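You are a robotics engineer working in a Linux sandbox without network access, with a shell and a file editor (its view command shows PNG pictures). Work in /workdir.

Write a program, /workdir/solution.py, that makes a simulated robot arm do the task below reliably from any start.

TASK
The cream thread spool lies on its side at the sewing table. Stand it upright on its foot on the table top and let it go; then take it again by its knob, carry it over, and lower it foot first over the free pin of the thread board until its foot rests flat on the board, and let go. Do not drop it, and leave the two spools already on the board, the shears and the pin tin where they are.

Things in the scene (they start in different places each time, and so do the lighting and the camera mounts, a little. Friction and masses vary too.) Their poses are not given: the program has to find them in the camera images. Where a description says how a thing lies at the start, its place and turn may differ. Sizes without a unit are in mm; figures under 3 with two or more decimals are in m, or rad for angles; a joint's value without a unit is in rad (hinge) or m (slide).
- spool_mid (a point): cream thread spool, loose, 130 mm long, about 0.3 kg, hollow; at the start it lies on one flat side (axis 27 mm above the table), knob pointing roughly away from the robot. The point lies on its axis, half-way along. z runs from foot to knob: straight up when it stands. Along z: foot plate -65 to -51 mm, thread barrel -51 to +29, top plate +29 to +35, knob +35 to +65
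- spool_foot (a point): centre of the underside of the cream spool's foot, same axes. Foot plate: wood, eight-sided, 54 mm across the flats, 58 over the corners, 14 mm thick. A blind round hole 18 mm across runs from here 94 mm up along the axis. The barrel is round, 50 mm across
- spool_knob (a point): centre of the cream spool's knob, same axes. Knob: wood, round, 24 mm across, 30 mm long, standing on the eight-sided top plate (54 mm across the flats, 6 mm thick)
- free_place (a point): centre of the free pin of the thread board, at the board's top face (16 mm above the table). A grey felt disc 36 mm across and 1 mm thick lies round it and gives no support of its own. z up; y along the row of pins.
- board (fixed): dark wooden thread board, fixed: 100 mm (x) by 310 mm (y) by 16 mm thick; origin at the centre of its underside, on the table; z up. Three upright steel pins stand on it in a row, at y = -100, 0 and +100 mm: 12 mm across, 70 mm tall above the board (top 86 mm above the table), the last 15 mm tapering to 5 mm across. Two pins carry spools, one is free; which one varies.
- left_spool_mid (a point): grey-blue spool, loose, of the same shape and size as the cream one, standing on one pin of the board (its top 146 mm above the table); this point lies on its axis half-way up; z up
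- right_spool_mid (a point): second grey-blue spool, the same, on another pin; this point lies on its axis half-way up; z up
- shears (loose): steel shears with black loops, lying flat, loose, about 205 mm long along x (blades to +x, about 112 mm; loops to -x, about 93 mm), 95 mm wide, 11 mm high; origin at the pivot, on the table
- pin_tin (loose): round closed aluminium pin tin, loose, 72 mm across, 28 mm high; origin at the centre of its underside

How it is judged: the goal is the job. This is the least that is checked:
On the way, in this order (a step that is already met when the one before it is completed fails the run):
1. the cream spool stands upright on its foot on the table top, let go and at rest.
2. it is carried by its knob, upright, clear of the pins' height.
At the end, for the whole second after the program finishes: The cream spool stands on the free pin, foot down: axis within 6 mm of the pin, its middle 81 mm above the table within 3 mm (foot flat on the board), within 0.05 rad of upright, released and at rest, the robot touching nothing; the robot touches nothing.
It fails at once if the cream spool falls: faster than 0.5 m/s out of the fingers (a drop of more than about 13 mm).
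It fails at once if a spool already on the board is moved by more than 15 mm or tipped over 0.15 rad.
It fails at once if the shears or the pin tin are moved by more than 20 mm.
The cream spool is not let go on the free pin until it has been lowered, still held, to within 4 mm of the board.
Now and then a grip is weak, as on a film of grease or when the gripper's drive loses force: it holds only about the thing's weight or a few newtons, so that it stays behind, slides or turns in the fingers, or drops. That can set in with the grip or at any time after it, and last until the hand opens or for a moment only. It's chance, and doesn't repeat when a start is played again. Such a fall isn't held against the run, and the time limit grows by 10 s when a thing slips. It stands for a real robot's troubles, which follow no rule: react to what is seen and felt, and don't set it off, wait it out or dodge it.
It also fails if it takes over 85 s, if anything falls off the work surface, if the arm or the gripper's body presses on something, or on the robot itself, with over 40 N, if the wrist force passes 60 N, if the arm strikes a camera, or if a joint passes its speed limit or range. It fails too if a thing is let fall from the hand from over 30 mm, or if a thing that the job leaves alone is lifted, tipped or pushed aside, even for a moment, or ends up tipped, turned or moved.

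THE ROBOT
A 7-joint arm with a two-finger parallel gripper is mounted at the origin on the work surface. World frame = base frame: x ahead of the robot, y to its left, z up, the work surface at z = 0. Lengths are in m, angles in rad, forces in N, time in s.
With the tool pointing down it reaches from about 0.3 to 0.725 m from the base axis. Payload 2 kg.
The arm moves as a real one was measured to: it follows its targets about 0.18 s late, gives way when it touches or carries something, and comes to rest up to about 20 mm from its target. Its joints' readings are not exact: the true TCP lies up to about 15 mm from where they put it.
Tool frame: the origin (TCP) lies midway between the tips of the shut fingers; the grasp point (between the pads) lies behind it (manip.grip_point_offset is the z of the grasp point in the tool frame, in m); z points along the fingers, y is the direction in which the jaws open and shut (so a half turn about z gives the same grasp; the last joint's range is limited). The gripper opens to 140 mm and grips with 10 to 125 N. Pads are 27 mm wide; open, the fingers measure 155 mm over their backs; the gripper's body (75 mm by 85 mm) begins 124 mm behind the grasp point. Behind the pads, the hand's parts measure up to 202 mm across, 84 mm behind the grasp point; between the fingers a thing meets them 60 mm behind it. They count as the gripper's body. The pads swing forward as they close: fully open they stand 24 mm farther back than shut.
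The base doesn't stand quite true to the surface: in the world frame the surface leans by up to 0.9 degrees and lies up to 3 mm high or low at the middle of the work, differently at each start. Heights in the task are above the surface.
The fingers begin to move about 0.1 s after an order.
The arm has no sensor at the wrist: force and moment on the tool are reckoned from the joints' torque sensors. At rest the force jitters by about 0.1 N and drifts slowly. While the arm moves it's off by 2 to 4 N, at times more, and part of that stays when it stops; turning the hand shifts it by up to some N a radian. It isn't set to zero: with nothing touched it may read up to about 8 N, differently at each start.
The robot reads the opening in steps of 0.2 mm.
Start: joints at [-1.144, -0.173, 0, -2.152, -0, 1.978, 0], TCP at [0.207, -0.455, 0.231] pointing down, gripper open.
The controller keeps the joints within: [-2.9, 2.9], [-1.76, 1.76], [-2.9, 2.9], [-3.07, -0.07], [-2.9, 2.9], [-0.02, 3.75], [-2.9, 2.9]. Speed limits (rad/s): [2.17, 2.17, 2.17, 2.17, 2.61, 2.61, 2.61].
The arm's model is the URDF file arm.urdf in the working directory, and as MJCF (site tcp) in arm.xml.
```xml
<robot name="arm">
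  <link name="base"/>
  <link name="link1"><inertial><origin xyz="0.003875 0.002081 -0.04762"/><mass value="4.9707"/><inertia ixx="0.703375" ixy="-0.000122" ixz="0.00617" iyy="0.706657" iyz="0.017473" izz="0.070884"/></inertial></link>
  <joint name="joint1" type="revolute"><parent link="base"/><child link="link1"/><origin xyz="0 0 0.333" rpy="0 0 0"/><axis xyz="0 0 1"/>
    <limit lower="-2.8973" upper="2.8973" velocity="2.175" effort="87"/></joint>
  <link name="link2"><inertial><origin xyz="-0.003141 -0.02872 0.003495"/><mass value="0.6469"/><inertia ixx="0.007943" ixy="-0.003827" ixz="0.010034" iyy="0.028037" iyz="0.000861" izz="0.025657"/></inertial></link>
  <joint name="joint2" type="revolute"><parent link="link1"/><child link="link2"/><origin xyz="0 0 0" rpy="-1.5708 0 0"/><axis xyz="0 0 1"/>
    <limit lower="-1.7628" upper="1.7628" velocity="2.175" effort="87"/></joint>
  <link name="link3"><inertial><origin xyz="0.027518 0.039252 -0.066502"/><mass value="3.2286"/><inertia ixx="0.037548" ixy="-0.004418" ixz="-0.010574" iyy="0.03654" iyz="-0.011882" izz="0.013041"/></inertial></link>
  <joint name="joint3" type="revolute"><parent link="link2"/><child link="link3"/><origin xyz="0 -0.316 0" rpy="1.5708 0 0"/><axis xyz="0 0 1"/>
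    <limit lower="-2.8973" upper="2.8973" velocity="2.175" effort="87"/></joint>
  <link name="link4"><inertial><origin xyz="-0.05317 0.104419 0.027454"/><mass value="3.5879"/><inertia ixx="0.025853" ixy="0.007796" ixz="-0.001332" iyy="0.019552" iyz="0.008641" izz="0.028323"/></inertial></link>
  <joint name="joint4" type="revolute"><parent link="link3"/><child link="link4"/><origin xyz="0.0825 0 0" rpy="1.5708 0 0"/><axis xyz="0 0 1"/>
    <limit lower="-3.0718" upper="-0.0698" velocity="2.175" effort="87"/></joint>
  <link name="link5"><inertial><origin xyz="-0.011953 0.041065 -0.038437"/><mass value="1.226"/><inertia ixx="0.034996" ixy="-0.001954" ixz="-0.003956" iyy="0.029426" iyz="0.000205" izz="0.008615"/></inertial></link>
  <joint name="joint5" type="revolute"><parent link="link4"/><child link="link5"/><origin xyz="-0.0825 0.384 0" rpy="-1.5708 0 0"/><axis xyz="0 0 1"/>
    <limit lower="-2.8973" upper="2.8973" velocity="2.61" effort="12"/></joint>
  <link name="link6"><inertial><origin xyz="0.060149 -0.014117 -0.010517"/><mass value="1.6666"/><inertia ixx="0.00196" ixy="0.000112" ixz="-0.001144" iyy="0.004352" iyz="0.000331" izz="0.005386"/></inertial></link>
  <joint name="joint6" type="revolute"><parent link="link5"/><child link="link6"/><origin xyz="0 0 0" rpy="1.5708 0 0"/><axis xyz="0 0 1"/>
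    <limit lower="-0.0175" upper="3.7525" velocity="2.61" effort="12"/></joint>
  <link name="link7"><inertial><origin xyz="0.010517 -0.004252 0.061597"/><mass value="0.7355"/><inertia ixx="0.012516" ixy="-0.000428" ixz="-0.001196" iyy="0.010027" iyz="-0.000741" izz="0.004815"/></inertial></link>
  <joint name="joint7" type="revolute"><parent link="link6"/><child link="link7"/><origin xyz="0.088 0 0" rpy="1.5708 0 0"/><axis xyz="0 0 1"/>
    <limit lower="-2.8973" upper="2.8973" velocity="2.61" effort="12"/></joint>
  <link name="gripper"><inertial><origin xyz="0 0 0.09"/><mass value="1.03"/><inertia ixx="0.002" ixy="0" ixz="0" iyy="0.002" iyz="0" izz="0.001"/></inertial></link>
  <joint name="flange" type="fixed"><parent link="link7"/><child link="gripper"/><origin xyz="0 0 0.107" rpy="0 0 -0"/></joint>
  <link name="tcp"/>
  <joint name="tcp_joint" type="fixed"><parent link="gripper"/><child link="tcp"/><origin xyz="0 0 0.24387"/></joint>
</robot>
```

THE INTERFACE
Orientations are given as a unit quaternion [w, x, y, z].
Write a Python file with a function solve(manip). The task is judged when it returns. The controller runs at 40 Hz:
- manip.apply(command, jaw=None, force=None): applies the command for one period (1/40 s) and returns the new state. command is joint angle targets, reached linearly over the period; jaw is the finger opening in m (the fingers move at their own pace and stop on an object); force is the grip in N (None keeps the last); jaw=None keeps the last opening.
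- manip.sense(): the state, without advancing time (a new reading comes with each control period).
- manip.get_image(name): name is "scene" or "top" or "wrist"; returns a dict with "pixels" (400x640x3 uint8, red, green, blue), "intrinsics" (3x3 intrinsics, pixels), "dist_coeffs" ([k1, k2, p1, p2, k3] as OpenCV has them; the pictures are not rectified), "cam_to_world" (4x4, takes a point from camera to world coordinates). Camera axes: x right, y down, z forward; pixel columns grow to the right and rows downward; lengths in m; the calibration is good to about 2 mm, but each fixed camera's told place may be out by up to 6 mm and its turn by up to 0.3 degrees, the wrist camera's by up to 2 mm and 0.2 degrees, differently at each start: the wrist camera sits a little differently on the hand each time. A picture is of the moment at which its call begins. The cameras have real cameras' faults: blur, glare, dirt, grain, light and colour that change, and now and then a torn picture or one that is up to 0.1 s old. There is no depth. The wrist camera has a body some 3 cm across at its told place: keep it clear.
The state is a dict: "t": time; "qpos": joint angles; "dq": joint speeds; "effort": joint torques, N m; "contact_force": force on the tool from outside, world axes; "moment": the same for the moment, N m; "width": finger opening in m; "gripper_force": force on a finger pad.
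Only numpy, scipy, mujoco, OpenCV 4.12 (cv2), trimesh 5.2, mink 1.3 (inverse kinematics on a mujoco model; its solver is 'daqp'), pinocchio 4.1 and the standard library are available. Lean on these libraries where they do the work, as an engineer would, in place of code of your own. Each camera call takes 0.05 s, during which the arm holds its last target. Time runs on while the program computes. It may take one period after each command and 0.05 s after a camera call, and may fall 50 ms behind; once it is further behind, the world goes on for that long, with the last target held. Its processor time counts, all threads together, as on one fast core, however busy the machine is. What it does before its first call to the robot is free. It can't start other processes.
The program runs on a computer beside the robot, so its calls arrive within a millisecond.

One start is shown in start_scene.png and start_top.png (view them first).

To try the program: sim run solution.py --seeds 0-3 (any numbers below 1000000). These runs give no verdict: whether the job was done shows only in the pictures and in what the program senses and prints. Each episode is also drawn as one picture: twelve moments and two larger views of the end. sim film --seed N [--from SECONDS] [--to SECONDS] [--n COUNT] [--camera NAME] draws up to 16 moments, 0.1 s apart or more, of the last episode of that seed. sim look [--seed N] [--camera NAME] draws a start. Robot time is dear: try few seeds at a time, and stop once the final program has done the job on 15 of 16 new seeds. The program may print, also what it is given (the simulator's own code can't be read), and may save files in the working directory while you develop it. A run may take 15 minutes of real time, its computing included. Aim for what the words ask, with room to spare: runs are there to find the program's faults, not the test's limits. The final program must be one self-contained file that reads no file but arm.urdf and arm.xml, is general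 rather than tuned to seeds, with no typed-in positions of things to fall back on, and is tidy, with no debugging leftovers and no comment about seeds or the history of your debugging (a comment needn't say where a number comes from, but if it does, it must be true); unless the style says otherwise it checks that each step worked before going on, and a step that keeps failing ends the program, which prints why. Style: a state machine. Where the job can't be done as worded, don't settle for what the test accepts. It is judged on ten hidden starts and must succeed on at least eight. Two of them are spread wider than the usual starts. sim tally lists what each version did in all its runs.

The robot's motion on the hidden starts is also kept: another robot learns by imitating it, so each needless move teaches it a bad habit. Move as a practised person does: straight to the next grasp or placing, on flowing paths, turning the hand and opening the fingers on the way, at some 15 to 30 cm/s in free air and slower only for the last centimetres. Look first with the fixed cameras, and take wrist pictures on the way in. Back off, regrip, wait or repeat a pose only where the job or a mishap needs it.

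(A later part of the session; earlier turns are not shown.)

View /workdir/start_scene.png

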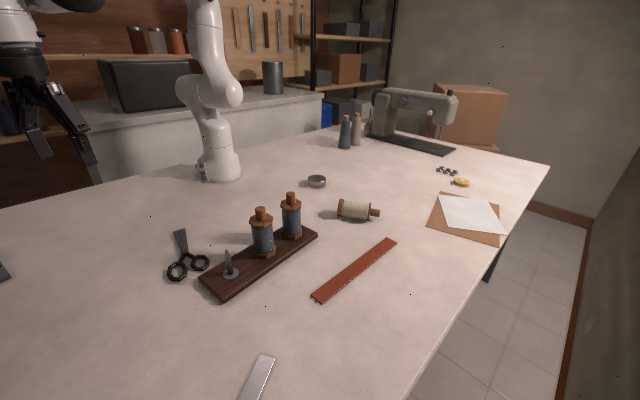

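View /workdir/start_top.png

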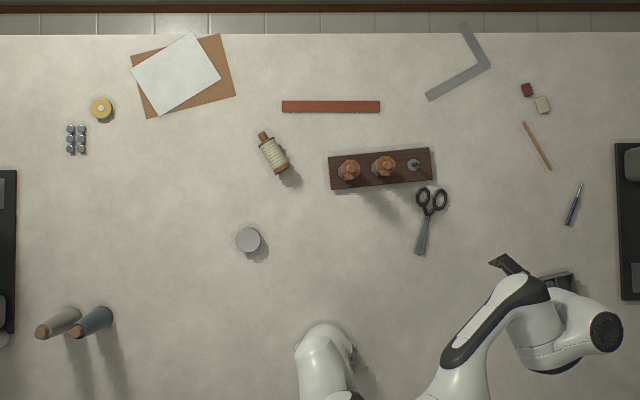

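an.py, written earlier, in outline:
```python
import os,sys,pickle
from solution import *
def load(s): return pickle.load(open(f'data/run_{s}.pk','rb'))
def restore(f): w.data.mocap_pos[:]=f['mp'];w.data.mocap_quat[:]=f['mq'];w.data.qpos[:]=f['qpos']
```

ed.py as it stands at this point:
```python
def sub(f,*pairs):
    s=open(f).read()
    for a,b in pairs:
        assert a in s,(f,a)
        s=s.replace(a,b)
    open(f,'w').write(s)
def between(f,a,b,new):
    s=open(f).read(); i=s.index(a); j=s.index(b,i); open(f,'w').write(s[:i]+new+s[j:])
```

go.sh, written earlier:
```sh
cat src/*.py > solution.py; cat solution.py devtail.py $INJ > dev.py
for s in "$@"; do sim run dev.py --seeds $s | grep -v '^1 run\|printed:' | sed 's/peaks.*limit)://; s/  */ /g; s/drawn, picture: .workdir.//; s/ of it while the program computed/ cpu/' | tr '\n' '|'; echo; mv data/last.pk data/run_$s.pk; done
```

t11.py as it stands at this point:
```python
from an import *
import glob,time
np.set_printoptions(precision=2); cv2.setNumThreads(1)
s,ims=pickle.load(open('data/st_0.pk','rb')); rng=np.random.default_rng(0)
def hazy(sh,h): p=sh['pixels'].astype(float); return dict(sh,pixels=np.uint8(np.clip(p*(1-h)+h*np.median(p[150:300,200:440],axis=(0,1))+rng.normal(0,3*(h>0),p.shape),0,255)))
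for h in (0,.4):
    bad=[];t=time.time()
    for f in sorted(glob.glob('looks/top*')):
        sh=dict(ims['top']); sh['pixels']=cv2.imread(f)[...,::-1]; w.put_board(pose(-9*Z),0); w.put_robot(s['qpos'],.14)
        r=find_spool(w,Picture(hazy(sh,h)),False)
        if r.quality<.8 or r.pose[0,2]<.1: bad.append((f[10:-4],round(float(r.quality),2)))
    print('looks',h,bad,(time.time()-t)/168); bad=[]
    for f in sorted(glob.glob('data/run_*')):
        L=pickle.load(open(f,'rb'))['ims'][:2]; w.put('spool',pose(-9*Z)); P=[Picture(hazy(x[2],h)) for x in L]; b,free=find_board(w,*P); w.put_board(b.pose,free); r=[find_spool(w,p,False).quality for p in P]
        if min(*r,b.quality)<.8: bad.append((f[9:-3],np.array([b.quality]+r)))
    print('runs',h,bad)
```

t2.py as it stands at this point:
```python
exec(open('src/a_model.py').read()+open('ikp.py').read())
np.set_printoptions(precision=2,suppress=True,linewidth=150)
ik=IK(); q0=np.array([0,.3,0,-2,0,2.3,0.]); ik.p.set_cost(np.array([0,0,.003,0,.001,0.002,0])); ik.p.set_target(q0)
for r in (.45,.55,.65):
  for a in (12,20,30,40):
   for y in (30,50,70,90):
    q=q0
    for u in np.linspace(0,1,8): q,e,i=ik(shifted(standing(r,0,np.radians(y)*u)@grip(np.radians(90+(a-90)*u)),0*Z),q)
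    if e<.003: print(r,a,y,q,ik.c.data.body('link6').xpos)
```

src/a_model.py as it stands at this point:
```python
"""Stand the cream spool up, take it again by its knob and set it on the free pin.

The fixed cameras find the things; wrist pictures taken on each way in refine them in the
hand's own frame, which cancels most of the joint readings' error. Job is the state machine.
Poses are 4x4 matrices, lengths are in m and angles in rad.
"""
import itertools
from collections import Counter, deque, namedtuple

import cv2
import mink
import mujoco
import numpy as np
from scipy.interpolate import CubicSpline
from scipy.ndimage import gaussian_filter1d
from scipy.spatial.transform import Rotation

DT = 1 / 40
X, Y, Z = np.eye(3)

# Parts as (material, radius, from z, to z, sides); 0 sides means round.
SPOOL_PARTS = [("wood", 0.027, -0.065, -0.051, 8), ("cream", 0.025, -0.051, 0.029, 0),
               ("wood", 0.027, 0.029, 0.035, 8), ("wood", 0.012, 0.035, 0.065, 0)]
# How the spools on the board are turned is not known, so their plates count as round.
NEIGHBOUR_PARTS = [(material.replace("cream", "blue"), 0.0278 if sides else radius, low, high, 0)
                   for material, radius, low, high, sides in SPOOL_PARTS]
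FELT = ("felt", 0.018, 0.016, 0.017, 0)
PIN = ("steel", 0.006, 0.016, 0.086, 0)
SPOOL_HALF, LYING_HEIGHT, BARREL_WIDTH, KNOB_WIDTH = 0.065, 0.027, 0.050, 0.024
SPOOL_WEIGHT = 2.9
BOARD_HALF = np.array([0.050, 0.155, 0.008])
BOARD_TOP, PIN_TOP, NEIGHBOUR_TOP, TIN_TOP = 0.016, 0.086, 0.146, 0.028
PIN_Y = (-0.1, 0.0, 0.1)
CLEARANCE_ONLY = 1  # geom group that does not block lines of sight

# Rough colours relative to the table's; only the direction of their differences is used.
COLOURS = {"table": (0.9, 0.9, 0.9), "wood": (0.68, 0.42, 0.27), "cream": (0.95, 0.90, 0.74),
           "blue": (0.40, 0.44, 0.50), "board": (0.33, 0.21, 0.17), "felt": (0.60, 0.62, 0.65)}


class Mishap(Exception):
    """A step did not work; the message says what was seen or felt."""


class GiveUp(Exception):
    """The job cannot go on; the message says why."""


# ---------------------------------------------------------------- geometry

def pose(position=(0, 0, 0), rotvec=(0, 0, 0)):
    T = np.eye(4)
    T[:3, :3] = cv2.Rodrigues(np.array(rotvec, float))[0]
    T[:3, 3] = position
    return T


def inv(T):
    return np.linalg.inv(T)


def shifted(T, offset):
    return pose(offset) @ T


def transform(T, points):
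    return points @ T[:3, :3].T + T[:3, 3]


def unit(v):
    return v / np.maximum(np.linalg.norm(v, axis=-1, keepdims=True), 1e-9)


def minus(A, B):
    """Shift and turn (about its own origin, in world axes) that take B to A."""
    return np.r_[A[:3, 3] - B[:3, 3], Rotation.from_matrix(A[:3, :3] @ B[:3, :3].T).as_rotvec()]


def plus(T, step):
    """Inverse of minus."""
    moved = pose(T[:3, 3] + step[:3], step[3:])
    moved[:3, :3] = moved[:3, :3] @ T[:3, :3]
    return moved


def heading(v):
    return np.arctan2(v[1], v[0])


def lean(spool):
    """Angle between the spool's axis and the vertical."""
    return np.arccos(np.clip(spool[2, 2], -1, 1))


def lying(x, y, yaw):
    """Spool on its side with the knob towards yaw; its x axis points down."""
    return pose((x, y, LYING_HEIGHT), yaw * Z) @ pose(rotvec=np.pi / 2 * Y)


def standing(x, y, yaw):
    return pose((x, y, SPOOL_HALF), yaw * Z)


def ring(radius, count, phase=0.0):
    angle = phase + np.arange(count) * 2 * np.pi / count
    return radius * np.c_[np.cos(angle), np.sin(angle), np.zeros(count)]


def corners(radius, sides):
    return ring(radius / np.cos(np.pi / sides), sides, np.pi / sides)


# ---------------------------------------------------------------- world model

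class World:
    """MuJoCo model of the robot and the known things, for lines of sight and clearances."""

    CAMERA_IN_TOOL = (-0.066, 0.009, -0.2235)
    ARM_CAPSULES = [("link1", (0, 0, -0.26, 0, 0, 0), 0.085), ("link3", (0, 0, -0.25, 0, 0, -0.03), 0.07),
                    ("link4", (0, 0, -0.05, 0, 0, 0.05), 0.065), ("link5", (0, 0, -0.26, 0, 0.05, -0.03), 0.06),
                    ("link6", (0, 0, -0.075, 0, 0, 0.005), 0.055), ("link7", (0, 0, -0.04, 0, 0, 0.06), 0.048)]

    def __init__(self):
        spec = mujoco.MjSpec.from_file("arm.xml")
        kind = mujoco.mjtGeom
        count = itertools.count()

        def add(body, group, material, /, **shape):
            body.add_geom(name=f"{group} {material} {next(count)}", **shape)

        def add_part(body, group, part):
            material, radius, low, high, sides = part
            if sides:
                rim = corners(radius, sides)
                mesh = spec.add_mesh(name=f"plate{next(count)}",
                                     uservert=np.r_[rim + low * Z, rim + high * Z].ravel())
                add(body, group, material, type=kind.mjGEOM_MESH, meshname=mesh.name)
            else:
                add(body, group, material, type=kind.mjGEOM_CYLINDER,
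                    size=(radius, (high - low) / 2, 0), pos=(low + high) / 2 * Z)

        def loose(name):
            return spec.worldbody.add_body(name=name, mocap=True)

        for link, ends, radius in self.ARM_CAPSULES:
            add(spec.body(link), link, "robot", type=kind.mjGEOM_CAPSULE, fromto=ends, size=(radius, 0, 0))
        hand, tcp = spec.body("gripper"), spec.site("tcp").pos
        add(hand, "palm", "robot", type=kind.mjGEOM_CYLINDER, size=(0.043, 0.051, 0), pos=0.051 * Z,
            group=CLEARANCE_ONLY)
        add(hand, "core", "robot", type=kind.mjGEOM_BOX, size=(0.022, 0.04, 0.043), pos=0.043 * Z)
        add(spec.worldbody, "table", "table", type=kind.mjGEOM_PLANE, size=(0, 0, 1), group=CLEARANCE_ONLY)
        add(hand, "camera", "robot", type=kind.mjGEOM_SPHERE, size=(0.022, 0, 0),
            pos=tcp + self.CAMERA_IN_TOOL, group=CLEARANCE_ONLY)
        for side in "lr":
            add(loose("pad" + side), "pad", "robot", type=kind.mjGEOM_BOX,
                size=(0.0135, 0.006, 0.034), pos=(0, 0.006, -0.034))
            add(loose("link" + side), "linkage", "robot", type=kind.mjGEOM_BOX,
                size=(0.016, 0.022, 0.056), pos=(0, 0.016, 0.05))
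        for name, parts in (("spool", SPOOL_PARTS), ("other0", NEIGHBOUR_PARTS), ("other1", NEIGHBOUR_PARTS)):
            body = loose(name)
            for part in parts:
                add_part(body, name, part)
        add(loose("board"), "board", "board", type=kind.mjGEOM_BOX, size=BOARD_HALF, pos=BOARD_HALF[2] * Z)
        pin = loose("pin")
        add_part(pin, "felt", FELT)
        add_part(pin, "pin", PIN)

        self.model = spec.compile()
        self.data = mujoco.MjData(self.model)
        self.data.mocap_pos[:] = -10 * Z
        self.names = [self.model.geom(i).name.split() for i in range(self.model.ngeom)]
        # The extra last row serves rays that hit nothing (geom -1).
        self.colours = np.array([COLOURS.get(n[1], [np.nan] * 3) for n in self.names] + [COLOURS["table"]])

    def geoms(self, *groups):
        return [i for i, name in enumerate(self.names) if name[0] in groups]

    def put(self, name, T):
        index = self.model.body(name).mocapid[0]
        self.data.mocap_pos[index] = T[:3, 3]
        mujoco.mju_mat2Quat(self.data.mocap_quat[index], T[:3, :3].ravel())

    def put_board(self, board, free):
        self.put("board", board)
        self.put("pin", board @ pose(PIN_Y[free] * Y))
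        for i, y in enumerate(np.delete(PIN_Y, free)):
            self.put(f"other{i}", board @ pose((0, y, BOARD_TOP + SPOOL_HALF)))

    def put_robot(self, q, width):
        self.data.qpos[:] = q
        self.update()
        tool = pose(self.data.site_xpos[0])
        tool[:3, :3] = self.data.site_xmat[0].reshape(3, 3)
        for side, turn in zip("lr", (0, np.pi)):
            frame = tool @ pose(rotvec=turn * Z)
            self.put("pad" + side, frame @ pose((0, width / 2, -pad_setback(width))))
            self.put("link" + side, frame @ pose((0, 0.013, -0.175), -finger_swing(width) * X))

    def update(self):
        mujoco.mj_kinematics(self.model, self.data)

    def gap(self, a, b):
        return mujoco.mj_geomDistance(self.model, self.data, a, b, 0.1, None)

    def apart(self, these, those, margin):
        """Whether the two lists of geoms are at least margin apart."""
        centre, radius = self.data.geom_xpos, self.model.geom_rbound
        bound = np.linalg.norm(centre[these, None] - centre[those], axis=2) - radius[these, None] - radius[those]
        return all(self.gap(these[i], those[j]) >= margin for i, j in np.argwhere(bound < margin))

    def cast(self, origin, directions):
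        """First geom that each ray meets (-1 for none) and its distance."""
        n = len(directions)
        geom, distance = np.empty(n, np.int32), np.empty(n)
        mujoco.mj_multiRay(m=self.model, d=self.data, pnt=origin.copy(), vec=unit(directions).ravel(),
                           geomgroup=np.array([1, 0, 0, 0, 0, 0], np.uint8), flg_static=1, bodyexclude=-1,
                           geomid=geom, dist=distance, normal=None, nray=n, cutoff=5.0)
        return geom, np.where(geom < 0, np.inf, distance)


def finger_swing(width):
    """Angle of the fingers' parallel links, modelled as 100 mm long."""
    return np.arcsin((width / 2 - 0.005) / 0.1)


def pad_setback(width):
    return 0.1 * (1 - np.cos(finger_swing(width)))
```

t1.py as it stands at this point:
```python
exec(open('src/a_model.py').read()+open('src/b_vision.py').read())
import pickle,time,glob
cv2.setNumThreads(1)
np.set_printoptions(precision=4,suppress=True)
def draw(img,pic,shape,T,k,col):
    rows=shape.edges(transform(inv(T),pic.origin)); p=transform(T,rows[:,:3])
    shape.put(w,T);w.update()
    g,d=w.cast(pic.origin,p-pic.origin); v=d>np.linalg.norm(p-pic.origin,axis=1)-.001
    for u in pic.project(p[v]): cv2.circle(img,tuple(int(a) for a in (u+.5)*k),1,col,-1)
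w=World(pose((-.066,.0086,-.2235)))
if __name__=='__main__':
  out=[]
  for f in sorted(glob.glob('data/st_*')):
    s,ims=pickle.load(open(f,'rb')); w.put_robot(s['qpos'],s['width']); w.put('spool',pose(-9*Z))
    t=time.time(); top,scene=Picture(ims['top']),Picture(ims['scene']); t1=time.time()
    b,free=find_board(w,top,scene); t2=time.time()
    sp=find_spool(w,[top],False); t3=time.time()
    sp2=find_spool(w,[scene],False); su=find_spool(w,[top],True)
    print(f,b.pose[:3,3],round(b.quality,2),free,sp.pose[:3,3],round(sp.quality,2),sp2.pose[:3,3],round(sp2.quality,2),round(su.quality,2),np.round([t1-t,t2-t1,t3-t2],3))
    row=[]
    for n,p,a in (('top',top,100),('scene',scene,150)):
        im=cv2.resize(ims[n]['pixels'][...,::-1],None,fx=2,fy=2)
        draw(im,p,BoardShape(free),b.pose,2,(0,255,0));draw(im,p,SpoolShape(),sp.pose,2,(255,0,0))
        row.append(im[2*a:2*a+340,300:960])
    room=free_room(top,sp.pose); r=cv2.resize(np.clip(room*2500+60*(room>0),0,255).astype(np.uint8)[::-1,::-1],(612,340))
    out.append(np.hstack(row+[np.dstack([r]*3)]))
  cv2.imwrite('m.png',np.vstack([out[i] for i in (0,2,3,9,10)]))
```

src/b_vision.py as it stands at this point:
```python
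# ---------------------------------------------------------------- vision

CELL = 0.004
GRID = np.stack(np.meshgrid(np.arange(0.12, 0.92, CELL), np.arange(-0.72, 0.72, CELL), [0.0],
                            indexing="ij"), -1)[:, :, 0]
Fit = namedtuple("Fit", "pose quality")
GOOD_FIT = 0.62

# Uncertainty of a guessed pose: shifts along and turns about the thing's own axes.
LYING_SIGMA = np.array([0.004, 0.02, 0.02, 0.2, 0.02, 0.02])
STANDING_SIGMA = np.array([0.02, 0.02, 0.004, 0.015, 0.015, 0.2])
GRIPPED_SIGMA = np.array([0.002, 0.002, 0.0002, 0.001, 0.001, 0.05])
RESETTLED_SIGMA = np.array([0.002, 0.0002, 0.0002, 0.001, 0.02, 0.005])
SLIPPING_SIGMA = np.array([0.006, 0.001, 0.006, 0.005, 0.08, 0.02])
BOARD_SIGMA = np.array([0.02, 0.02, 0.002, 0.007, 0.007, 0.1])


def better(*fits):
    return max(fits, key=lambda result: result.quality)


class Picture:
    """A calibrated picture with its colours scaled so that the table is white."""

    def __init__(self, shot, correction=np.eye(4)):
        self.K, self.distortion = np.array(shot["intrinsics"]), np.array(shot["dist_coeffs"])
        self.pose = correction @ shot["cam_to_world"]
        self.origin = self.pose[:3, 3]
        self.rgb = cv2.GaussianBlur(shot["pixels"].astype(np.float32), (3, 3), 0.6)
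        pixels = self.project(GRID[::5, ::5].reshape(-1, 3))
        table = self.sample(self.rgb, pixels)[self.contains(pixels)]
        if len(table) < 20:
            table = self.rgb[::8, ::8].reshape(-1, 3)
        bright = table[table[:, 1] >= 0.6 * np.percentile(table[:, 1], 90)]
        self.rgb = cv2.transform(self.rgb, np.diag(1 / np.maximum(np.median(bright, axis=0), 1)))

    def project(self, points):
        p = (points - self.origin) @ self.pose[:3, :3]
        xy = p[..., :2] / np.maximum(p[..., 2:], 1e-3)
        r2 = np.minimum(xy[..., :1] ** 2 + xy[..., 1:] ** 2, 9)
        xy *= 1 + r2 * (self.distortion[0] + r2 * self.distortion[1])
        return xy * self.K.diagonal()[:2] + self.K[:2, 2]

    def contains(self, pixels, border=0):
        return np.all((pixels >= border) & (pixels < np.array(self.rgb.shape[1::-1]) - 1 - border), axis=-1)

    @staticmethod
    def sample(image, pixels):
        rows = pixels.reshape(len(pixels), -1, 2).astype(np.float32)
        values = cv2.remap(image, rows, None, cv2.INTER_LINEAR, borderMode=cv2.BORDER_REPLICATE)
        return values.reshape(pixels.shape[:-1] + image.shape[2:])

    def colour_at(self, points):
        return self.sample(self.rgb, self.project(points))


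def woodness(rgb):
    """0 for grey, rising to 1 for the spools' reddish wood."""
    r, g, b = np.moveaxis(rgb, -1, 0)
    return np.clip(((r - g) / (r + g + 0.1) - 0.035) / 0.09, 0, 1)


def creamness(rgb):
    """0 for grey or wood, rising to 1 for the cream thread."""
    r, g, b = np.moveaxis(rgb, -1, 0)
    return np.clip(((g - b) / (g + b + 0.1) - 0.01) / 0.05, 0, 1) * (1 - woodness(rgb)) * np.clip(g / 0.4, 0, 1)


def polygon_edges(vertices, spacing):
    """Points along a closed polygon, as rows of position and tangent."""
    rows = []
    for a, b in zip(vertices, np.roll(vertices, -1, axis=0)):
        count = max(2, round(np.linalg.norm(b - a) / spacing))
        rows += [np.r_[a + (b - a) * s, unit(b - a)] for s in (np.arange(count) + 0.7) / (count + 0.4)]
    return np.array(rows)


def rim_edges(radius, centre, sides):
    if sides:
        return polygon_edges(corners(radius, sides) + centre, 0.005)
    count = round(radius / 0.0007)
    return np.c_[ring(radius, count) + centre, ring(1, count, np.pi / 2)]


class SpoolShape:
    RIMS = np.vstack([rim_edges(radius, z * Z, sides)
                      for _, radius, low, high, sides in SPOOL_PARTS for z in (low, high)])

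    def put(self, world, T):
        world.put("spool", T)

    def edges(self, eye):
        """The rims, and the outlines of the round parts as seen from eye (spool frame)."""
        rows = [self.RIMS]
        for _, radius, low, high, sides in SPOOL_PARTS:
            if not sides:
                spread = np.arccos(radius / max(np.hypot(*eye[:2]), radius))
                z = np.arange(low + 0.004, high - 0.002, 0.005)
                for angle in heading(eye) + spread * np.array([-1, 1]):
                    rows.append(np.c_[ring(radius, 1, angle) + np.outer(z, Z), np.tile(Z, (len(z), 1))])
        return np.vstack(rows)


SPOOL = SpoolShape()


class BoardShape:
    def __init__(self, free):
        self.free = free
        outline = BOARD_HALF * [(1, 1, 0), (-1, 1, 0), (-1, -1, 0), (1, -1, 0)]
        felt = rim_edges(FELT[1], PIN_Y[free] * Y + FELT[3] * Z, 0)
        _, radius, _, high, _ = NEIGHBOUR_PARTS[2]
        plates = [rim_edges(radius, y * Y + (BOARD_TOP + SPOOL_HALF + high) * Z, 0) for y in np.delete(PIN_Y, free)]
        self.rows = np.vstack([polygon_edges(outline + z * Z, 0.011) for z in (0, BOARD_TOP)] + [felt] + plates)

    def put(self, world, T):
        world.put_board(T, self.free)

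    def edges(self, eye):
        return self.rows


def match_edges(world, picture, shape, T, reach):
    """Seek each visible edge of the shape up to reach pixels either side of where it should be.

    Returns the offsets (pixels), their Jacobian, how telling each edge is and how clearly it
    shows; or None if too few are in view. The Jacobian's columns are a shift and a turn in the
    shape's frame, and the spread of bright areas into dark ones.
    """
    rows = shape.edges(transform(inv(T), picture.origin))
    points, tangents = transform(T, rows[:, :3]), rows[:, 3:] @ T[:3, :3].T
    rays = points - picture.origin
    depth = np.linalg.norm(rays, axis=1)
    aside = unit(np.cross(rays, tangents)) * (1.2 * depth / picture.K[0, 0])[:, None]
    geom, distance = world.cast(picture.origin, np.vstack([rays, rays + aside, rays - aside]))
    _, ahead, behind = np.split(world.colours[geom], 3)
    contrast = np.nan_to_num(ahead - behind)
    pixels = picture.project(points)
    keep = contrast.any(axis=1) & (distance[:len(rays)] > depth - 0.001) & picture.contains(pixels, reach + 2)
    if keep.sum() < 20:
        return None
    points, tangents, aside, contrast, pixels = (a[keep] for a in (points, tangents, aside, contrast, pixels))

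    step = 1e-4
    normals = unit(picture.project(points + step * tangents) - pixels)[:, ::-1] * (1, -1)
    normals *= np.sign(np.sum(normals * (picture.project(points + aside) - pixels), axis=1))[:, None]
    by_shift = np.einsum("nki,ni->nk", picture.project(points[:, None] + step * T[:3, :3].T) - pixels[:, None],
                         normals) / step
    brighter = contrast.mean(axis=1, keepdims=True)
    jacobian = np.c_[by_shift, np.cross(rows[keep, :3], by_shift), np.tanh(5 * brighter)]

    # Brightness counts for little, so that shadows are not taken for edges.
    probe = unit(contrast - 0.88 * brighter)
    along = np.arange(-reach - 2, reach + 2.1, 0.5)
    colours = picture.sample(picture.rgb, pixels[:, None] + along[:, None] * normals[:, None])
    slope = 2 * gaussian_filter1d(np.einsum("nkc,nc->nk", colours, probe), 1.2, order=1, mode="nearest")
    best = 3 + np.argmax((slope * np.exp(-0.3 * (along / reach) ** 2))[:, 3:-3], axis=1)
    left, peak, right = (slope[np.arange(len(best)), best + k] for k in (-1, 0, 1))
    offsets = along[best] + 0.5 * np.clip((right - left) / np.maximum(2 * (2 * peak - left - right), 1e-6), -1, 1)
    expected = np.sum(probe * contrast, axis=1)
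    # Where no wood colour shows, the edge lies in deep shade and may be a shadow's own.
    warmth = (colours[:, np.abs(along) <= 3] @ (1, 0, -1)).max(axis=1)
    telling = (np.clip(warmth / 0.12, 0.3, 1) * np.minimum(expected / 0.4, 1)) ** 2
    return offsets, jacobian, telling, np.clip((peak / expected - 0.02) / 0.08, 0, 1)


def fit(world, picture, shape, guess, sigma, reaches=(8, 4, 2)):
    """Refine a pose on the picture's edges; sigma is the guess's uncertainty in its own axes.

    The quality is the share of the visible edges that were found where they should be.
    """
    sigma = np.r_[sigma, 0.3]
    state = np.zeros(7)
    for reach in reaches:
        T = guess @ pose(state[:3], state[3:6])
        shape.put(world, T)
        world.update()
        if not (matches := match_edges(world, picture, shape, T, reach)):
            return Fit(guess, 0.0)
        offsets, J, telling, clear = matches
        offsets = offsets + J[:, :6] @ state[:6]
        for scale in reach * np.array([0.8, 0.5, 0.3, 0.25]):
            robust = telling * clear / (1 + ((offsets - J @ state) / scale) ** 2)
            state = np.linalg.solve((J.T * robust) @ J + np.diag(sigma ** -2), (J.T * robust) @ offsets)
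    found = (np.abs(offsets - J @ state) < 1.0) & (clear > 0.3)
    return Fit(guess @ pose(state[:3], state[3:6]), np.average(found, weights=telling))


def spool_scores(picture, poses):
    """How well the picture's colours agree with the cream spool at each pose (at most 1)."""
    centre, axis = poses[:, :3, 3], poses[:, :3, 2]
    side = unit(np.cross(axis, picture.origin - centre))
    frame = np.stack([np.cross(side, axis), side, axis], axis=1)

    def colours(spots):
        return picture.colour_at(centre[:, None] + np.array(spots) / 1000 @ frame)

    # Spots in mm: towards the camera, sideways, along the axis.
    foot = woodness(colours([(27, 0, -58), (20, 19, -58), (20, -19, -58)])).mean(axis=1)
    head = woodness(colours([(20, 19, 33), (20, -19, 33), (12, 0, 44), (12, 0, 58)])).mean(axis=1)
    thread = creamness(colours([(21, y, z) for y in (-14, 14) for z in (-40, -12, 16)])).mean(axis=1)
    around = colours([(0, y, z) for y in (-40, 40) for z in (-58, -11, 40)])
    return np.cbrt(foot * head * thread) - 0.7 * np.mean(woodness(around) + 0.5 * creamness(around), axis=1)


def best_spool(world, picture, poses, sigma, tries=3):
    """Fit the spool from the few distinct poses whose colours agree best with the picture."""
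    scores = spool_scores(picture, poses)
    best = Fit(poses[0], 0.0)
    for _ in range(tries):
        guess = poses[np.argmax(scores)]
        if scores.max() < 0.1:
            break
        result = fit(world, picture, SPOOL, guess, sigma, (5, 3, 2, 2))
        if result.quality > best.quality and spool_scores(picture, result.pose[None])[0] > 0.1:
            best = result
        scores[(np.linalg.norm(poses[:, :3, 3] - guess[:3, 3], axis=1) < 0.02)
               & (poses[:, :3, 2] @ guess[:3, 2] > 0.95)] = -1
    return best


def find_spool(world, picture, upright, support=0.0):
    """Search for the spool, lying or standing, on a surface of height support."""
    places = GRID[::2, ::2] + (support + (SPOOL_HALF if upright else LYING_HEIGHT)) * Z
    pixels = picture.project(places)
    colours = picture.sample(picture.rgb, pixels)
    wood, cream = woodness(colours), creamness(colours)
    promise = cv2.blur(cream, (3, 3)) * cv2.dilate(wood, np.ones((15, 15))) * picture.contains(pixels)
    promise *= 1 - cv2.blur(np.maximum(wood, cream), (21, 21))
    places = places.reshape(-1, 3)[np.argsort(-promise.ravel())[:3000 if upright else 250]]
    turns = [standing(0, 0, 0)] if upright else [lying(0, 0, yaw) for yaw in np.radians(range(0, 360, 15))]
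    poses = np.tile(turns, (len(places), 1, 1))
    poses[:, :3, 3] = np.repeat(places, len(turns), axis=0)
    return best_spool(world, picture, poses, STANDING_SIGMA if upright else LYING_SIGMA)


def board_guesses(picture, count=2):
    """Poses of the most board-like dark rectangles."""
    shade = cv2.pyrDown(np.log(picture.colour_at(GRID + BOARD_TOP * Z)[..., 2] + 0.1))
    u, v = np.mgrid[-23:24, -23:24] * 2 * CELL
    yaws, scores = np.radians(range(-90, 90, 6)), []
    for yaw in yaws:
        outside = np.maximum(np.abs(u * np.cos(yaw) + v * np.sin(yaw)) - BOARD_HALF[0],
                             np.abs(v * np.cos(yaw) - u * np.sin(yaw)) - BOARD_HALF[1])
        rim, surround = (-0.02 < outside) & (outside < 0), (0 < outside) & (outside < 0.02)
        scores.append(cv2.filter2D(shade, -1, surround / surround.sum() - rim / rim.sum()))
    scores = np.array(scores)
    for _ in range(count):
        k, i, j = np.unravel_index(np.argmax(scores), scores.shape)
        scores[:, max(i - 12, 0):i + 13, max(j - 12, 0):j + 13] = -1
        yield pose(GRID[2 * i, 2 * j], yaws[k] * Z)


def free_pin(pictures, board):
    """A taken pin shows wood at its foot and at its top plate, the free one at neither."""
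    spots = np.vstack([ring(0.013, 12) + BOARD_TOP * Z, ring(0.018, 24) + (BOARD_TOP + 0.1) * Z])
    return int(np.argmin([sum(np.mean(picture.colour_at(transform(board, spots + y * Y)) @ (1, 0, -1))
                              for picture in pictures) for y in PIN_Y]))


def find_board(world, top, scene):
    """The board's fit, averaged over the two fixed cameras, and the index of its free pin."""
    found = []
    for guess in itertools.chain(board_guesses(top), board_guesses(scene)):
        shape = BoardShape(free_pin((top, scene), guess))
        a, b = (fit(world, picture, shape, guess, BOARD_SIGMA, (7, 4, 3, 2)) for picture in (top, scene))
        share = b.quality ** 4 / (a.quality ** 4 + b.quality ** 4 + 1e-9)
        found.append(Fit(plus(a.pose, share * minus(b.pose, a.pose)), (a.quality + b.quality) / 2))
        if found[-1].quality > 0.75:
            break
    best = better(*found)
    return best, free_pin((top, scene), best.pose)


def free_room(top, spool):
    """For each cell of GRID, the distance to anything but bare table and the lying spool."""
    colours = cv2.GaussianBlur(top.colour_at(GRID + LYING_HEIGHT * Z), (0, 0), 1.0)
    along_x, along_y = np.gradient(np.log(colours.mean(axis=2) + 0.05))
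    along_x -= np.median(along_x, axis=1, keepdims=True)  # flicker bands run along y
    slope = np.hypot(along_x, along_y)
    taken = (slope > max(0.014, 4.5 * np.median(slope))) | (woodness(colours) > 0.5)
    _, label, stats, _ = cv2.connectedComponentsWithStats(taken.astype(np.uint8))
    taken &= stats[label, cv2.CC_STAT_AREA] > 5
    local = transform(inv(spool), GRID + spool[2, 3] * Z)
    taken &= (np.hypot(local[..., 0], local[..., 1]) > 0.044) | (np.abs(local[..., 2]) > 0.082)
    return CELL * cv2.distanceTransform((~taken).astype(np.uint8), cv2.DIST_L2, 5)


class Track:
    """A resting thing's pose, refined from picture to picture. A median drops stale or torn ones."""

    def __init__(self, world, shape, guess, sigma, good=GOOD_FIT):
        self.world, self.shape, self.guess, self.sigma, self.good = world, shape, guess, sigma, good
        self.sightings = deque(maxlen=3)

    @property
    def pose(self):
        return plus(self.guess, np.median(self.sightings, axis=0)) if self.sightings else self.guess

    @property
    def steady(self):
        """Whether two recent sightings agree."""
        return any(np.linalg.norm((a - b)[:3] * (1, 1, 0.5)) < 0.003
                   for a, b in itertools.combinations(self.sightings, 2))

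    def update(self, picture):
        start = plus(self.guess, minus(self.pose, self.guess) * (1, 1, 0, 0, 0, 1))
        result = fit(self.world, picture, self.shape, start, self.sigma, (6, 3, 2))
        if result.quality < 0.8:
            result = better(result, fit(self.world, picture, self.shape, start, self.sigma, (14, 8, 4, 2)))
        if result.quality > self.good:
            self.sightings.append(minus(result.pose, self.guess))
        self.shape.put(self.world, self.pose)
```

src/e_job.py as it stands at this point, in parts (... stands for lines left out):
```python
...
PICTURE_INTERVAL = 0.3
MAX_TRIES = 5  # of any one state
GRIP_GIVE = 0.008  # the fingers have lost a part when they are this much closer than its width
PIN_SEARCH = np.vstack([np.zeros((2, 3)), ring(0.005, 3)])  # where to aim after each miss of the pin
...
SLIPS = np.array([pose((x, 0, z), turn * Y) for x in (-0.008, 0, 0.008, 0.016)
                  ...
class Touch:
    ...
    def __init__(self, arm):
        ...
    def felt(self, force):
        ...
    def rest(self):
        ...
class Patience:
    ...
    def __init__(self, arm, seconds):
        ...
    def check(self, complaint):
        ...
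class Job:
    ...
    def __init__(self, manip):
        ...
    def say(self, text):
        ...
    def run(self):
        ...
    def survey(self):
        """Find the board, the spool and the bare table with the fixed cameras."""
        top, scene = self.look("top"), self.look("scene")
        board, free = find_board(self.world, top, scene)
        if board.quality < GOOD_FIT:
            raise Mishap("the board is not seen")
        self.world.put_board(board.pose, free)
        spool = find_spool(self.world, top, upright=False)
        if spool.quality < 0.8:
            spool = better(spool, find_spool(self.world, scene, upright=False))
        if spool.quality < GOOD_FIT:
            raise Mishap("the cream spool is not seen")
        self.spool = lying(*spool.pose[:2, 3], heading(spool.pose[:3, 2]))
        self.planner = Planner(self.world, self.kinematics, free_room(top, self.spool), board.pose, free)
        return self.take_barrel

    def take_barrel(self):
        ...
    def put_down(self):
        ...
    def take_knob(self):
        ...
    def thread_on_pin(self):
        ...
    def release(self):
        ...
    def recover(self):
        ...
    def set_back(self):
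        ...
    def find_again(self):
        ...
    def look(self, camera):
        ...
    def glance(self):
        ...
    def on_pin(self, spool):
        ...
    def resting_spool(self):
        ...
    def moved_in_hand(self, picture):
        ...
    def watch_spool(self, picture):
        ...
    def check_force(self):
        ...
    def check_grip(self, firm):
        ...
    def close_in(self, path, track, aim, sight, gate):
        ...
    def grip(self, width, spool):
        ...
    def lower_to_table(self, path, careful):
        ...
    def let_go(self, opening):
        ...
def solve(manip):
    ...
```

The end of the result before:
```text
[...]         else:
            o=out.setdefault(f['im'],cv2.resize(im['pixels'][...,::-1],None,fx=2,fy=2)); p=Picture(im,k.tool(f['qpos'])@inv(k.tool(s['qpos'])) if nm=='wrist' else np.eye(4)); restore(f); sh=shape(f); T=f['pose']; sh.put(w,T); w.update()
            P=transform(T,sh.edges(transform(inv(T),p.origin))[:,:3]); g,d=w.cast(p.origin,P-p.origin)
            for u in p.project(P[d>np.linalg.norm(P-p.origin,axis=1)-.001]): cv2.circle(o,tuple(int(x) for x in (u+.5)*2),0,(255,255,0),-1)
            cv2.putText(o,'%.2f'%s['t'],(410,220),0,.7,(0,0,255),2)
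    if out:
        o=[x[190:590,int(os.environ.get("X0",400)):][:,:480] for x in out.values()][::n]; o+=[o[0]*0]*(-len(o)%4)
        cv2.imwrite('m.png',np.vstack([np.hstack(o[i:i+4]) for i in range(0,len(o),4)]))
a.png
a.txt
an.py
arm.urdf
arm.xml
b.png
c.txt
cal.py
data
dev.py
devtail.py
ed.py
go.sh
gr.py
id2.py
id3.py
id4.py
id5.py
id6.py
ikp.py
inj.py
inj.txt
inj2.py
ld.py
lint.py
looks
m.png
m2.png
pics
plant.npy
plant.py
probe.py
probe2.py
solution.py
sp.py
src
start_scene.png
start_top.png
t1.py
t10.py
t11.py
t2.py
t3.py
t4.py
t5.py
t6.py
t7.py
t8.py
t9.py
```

```bash
cd /workdir && cat > v1.py <<'E'
from an import *
L=load(2011); a=[L['ims'][i][2]['pixels'][...,::-1] for i in (0,1)]
L=load(2013); print([(n,round(s['t'],1)) for n,s,_ in L['ims']][:14]); b=[L['ims'][i][2]['pixels'][...,::-1] for i in (2,5)]
cv2.imwrite('m.png',np.vstack([np.hstack(a),np.hstack(b)]))
E
python v1.py
```

View /workdir/m.png

```text
[('top', 0.0), ('scene', 0.1), ('wrist', 3.2), ('wrist', 3.5), ('wrist', 3.9), ('wrist', 4.2), ('wrist', 4.5), ('wrist', 4.8), ('wrist', 5.2), ('wrist', 5.5), ('wrist', 5.8), ('wrist', 6.1), ('wrist', 6.4), ('wrist', 6.7)]
```

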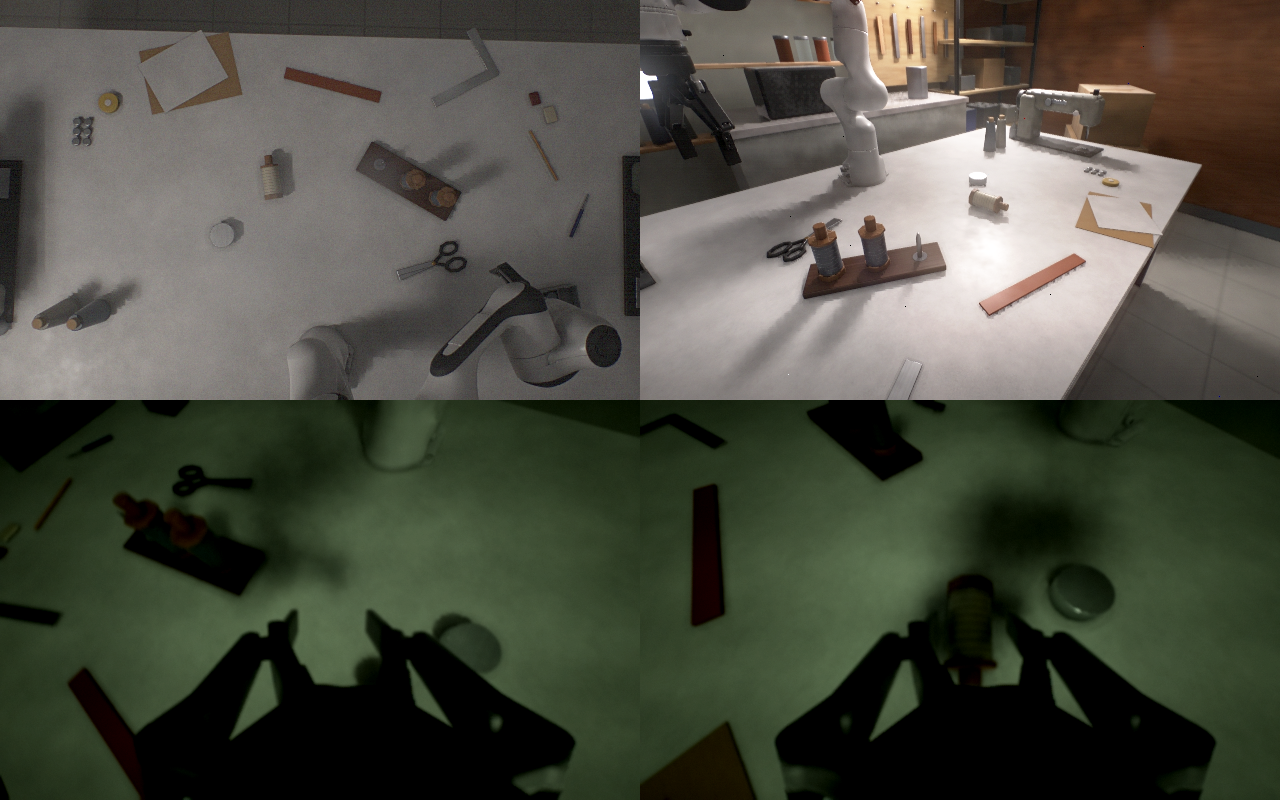

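```bash
cd /workdir && cat > t12.py <<'E'
from an import *
import glob
np.set_printoptions(precision=3)
# colour statistics at true spool poses
rows=[]
for f in sorted(glob.glob('data/run_*')):
    L=pickle.load(open(f,'rb')); I=L['ims'][:2]; w.put_robot(I[0][1]['qpos'],.14); w.put('spool',pose(-9*Z)); P=[Picture(x[2]) for x in I]
    b,free=find_board(w,*P); w.put_board(b.pose,free)
    r=better(*[find_spool(w,p,False) for p in P])
    if '2011' in f:
        G=GRID.reshape(-1,3)+.027*Z; c=G[np.argmin(np.linalg.norm(P[0].project(G)-(269,177),axis=1))]
        r=fit(w,P[0],SPOOL,lying(*c[:2],0),LYING_SIGMA*(1,1,1,1,1,1))
    out=[]
    for p in P:
        T=fit(w,p,SPOOL,r.pose,LYING_SIGMA).pose; c,a=T[:3,3],T[:3,2]; side=unit(np.cross(a,p.origin-c)); F=np.stack([np.cross(side,a),side,a])
        col=lambda s:p.colour_at(c+np.array(s)/1000@F).mean(0)
        ch=lambda x:((x[0]-x[1])/(x[0]+x[1]+.1),(x[1]-x[2])/(x[1]+x[2]+.1))
        out+=[*ch(col([(27, 0, -58), (20, 19, -58), (20, -19, -58)])),*ch(col([(21, y, z) for y in (-14, 14) for z in (-40, -12, 16)])),*ch(col([(0, y, z) for y in (-40, 40) for z in (-58, -11, 40)])),spool_scores(p,T[None])[0]]
    rows.append(out)
    if min(out[6],out[13])<.35: print(f[9:-3],np.array(out))
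print(np.percentile(rows,[0,10,50,90,100],axis=0))
E
python t12.py
```

```text
2011 [ 0.051  0.035  0.014  0.034 -0.001  0.     0.358  0.042  0.032  0.016  0.033 -0.001  0.002  0.178]
[[ 0.051  0.035  0.001  0.018 -0.005 -0.002  0.358  0.042  0.032  0.003  0.031 -0.005 -0.009  0.178]
 [ 0.112  0.08   0.01   0.032 -0.002 -0.001  0.659  0.083  0.075  0.014  0.04  -0.003 -0.003  0.49 ]
 [ 0.137  0.111  0.017  0.041  0.     0.002  0.788  0.15   0.128  0.021  0.049 -0.     0.002  0.871]
 [ 0.16   0.134  0.022  0.054  0.003  0.005  0.914  0.191  0.188  0.03   0.062  0.004  0.006  0.968]
 [ 0.167  0.2    0.025  0.057  0.01   0.029  0.948  0.229  0.258  0.033  0.073  0.005  0.008  0.999]]
```

```bash
cd /workdir && python - <<'E'
from ed import *
sub('src/a_model.py',('import itertools\n','import copy\nimport itertools\n'))
sub('src/b_vision.py',('''        return self.sample(self.rgb, self.project(points))
''','''        return self.sample(self.rgb, self.project(points))

    def saturated(self, gain):
        """A copy with its colours gain times as strong."""
        picture = copy.copy(self)
        picture.rgb = cv2.transform(self.rgb, gain * np.eye(3) + (1 - gain) / 3)
        return picture
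'''),
('''    promise *= 1 - cv2.blur(np.maximum(wood, cream), (21, 21))
''','''    promise *= (1 - cv2.blur(np.maximum(wood, cream), (21, 21))) ** 3 * (np.linalg.norm(places, axis=2) < FARTHEST)
'''),
('GOOD_FIT = 0.62\n','GOOD_FIT = 0.62\nFARTHEST = 0.8  # from the base, for the spool to be worth looking for\n'))
sub('src/e_job.py',('''        spool = find_spool(self.world, top, upright=False)
        if spool.quality < 0.8:
            spool = better(spool, find_spool(self.world, scene, upright=False))
''','''        spool = Fit(None, 0.0)
        for gain, picture in itertools.product((1, 2.2), (top, scene)):
            if spool.quality < 0.8:
                spool = better(spool, find_spool(self.world, picture.saturated(gain), upright=False))
'''))
E
bash go.sh; cat > t11.py <<'E'
from an import *
import glob,time
np.set_printoptions(precision=2); cv2.setNumThreads(1)
s,ims=pickle.load(open('data/st_0.pk','rb')); rng=np.random.default_rng(0)
def hazy(sh,h,sat):
    p=sh['pixels'].astype(float); g=p.mean(2,keepdims=True); p=g+sat*(p-g)
    return dict(sh,pixels=np.uint8(np.clip(p*(1-h)+h*np.median(p[150:300,200:440],axis=(0,1))+rng.normal(0,3*(h>0),p.shape),0,255)))
def search(P):
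    sp=Fit(None,0.)
    for g,p in itertools.product((1,2.2),P):
        if sp.quality<.8: sp=better(sp,find_spool(w,p.saturated(g),False))
    return sp
runs={f[9:-3]:pickle.load(open(f,'rb'))['ims'][:2] for f in sorted(glob.glob('data/run_*'))}
ref={}
def judge(key,r,bad):
    if r.quality<GOOD_FIT: bad.append((key,'none')); return
    ref.setdefault(key,r.pose)
    if r.pose[0,2]<.1 or np.linalg.norm(r.pose[:3,3]-ref[key][:3,3])>.02: bad.append((key,'WRONG %.2f'%r.quality))
for h,sat in ((0,1),(.4,1),(0,.5)):
    bad=[];t=time.time()
    for f in sorted(glob.glob('looks/top*')):
        sh=dict(ims['top']); sh['pixels']=cv2.imread(f)[...,::-1]; w.put_board(pose(-9*Z),0); w.put_robot(s['qpos'],.14)
        judge('L'+f[10:-4],search([Picture(hazy(sh,h,sat))]),bad)
    print('looks',h,sat,len(bad),bad[:12],round((time.time()-t)/168,2)); bad=[]
    for key,L in runs.items():
        w.put('spool',pose(-9*Z)); P=[Picture(hazy(x[2],h,sat)) for x in L]; b,free=find_board(w,*P); w.put_board(b.pose,free)
        if b.quality<GOOD_FIT or ref.setdefault('f'+key,free)!=free: bad.append((key,'board'))
        judge(key,search(P),bad)
    print('runs',len(runs),h,sat,len(bad),bad[:12])
E
python t11.py
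```

```text
looks 0 1 0 [] 0.1
runs 31 0 1 0 []
looks 0.4 1 2 [('L20', 'WRONG 0.82'), ('L386', 'none')] 0.16
runs 31 0.4 1 4 [('10', 'WRONG 0.99'), ('103', 'WRONG 0.97'), ('105', 'WRONG 0.98'), ('9', 'WRONG 0.89')]
looks 0 0.5 2 [('L386', 'none'), ('L60', 'WRONG 0.81')] 0.11
runs 31 0 0.5 2 [('103', 'WRONG 0.94'), ('105', 'WRONG 0.97')]
```

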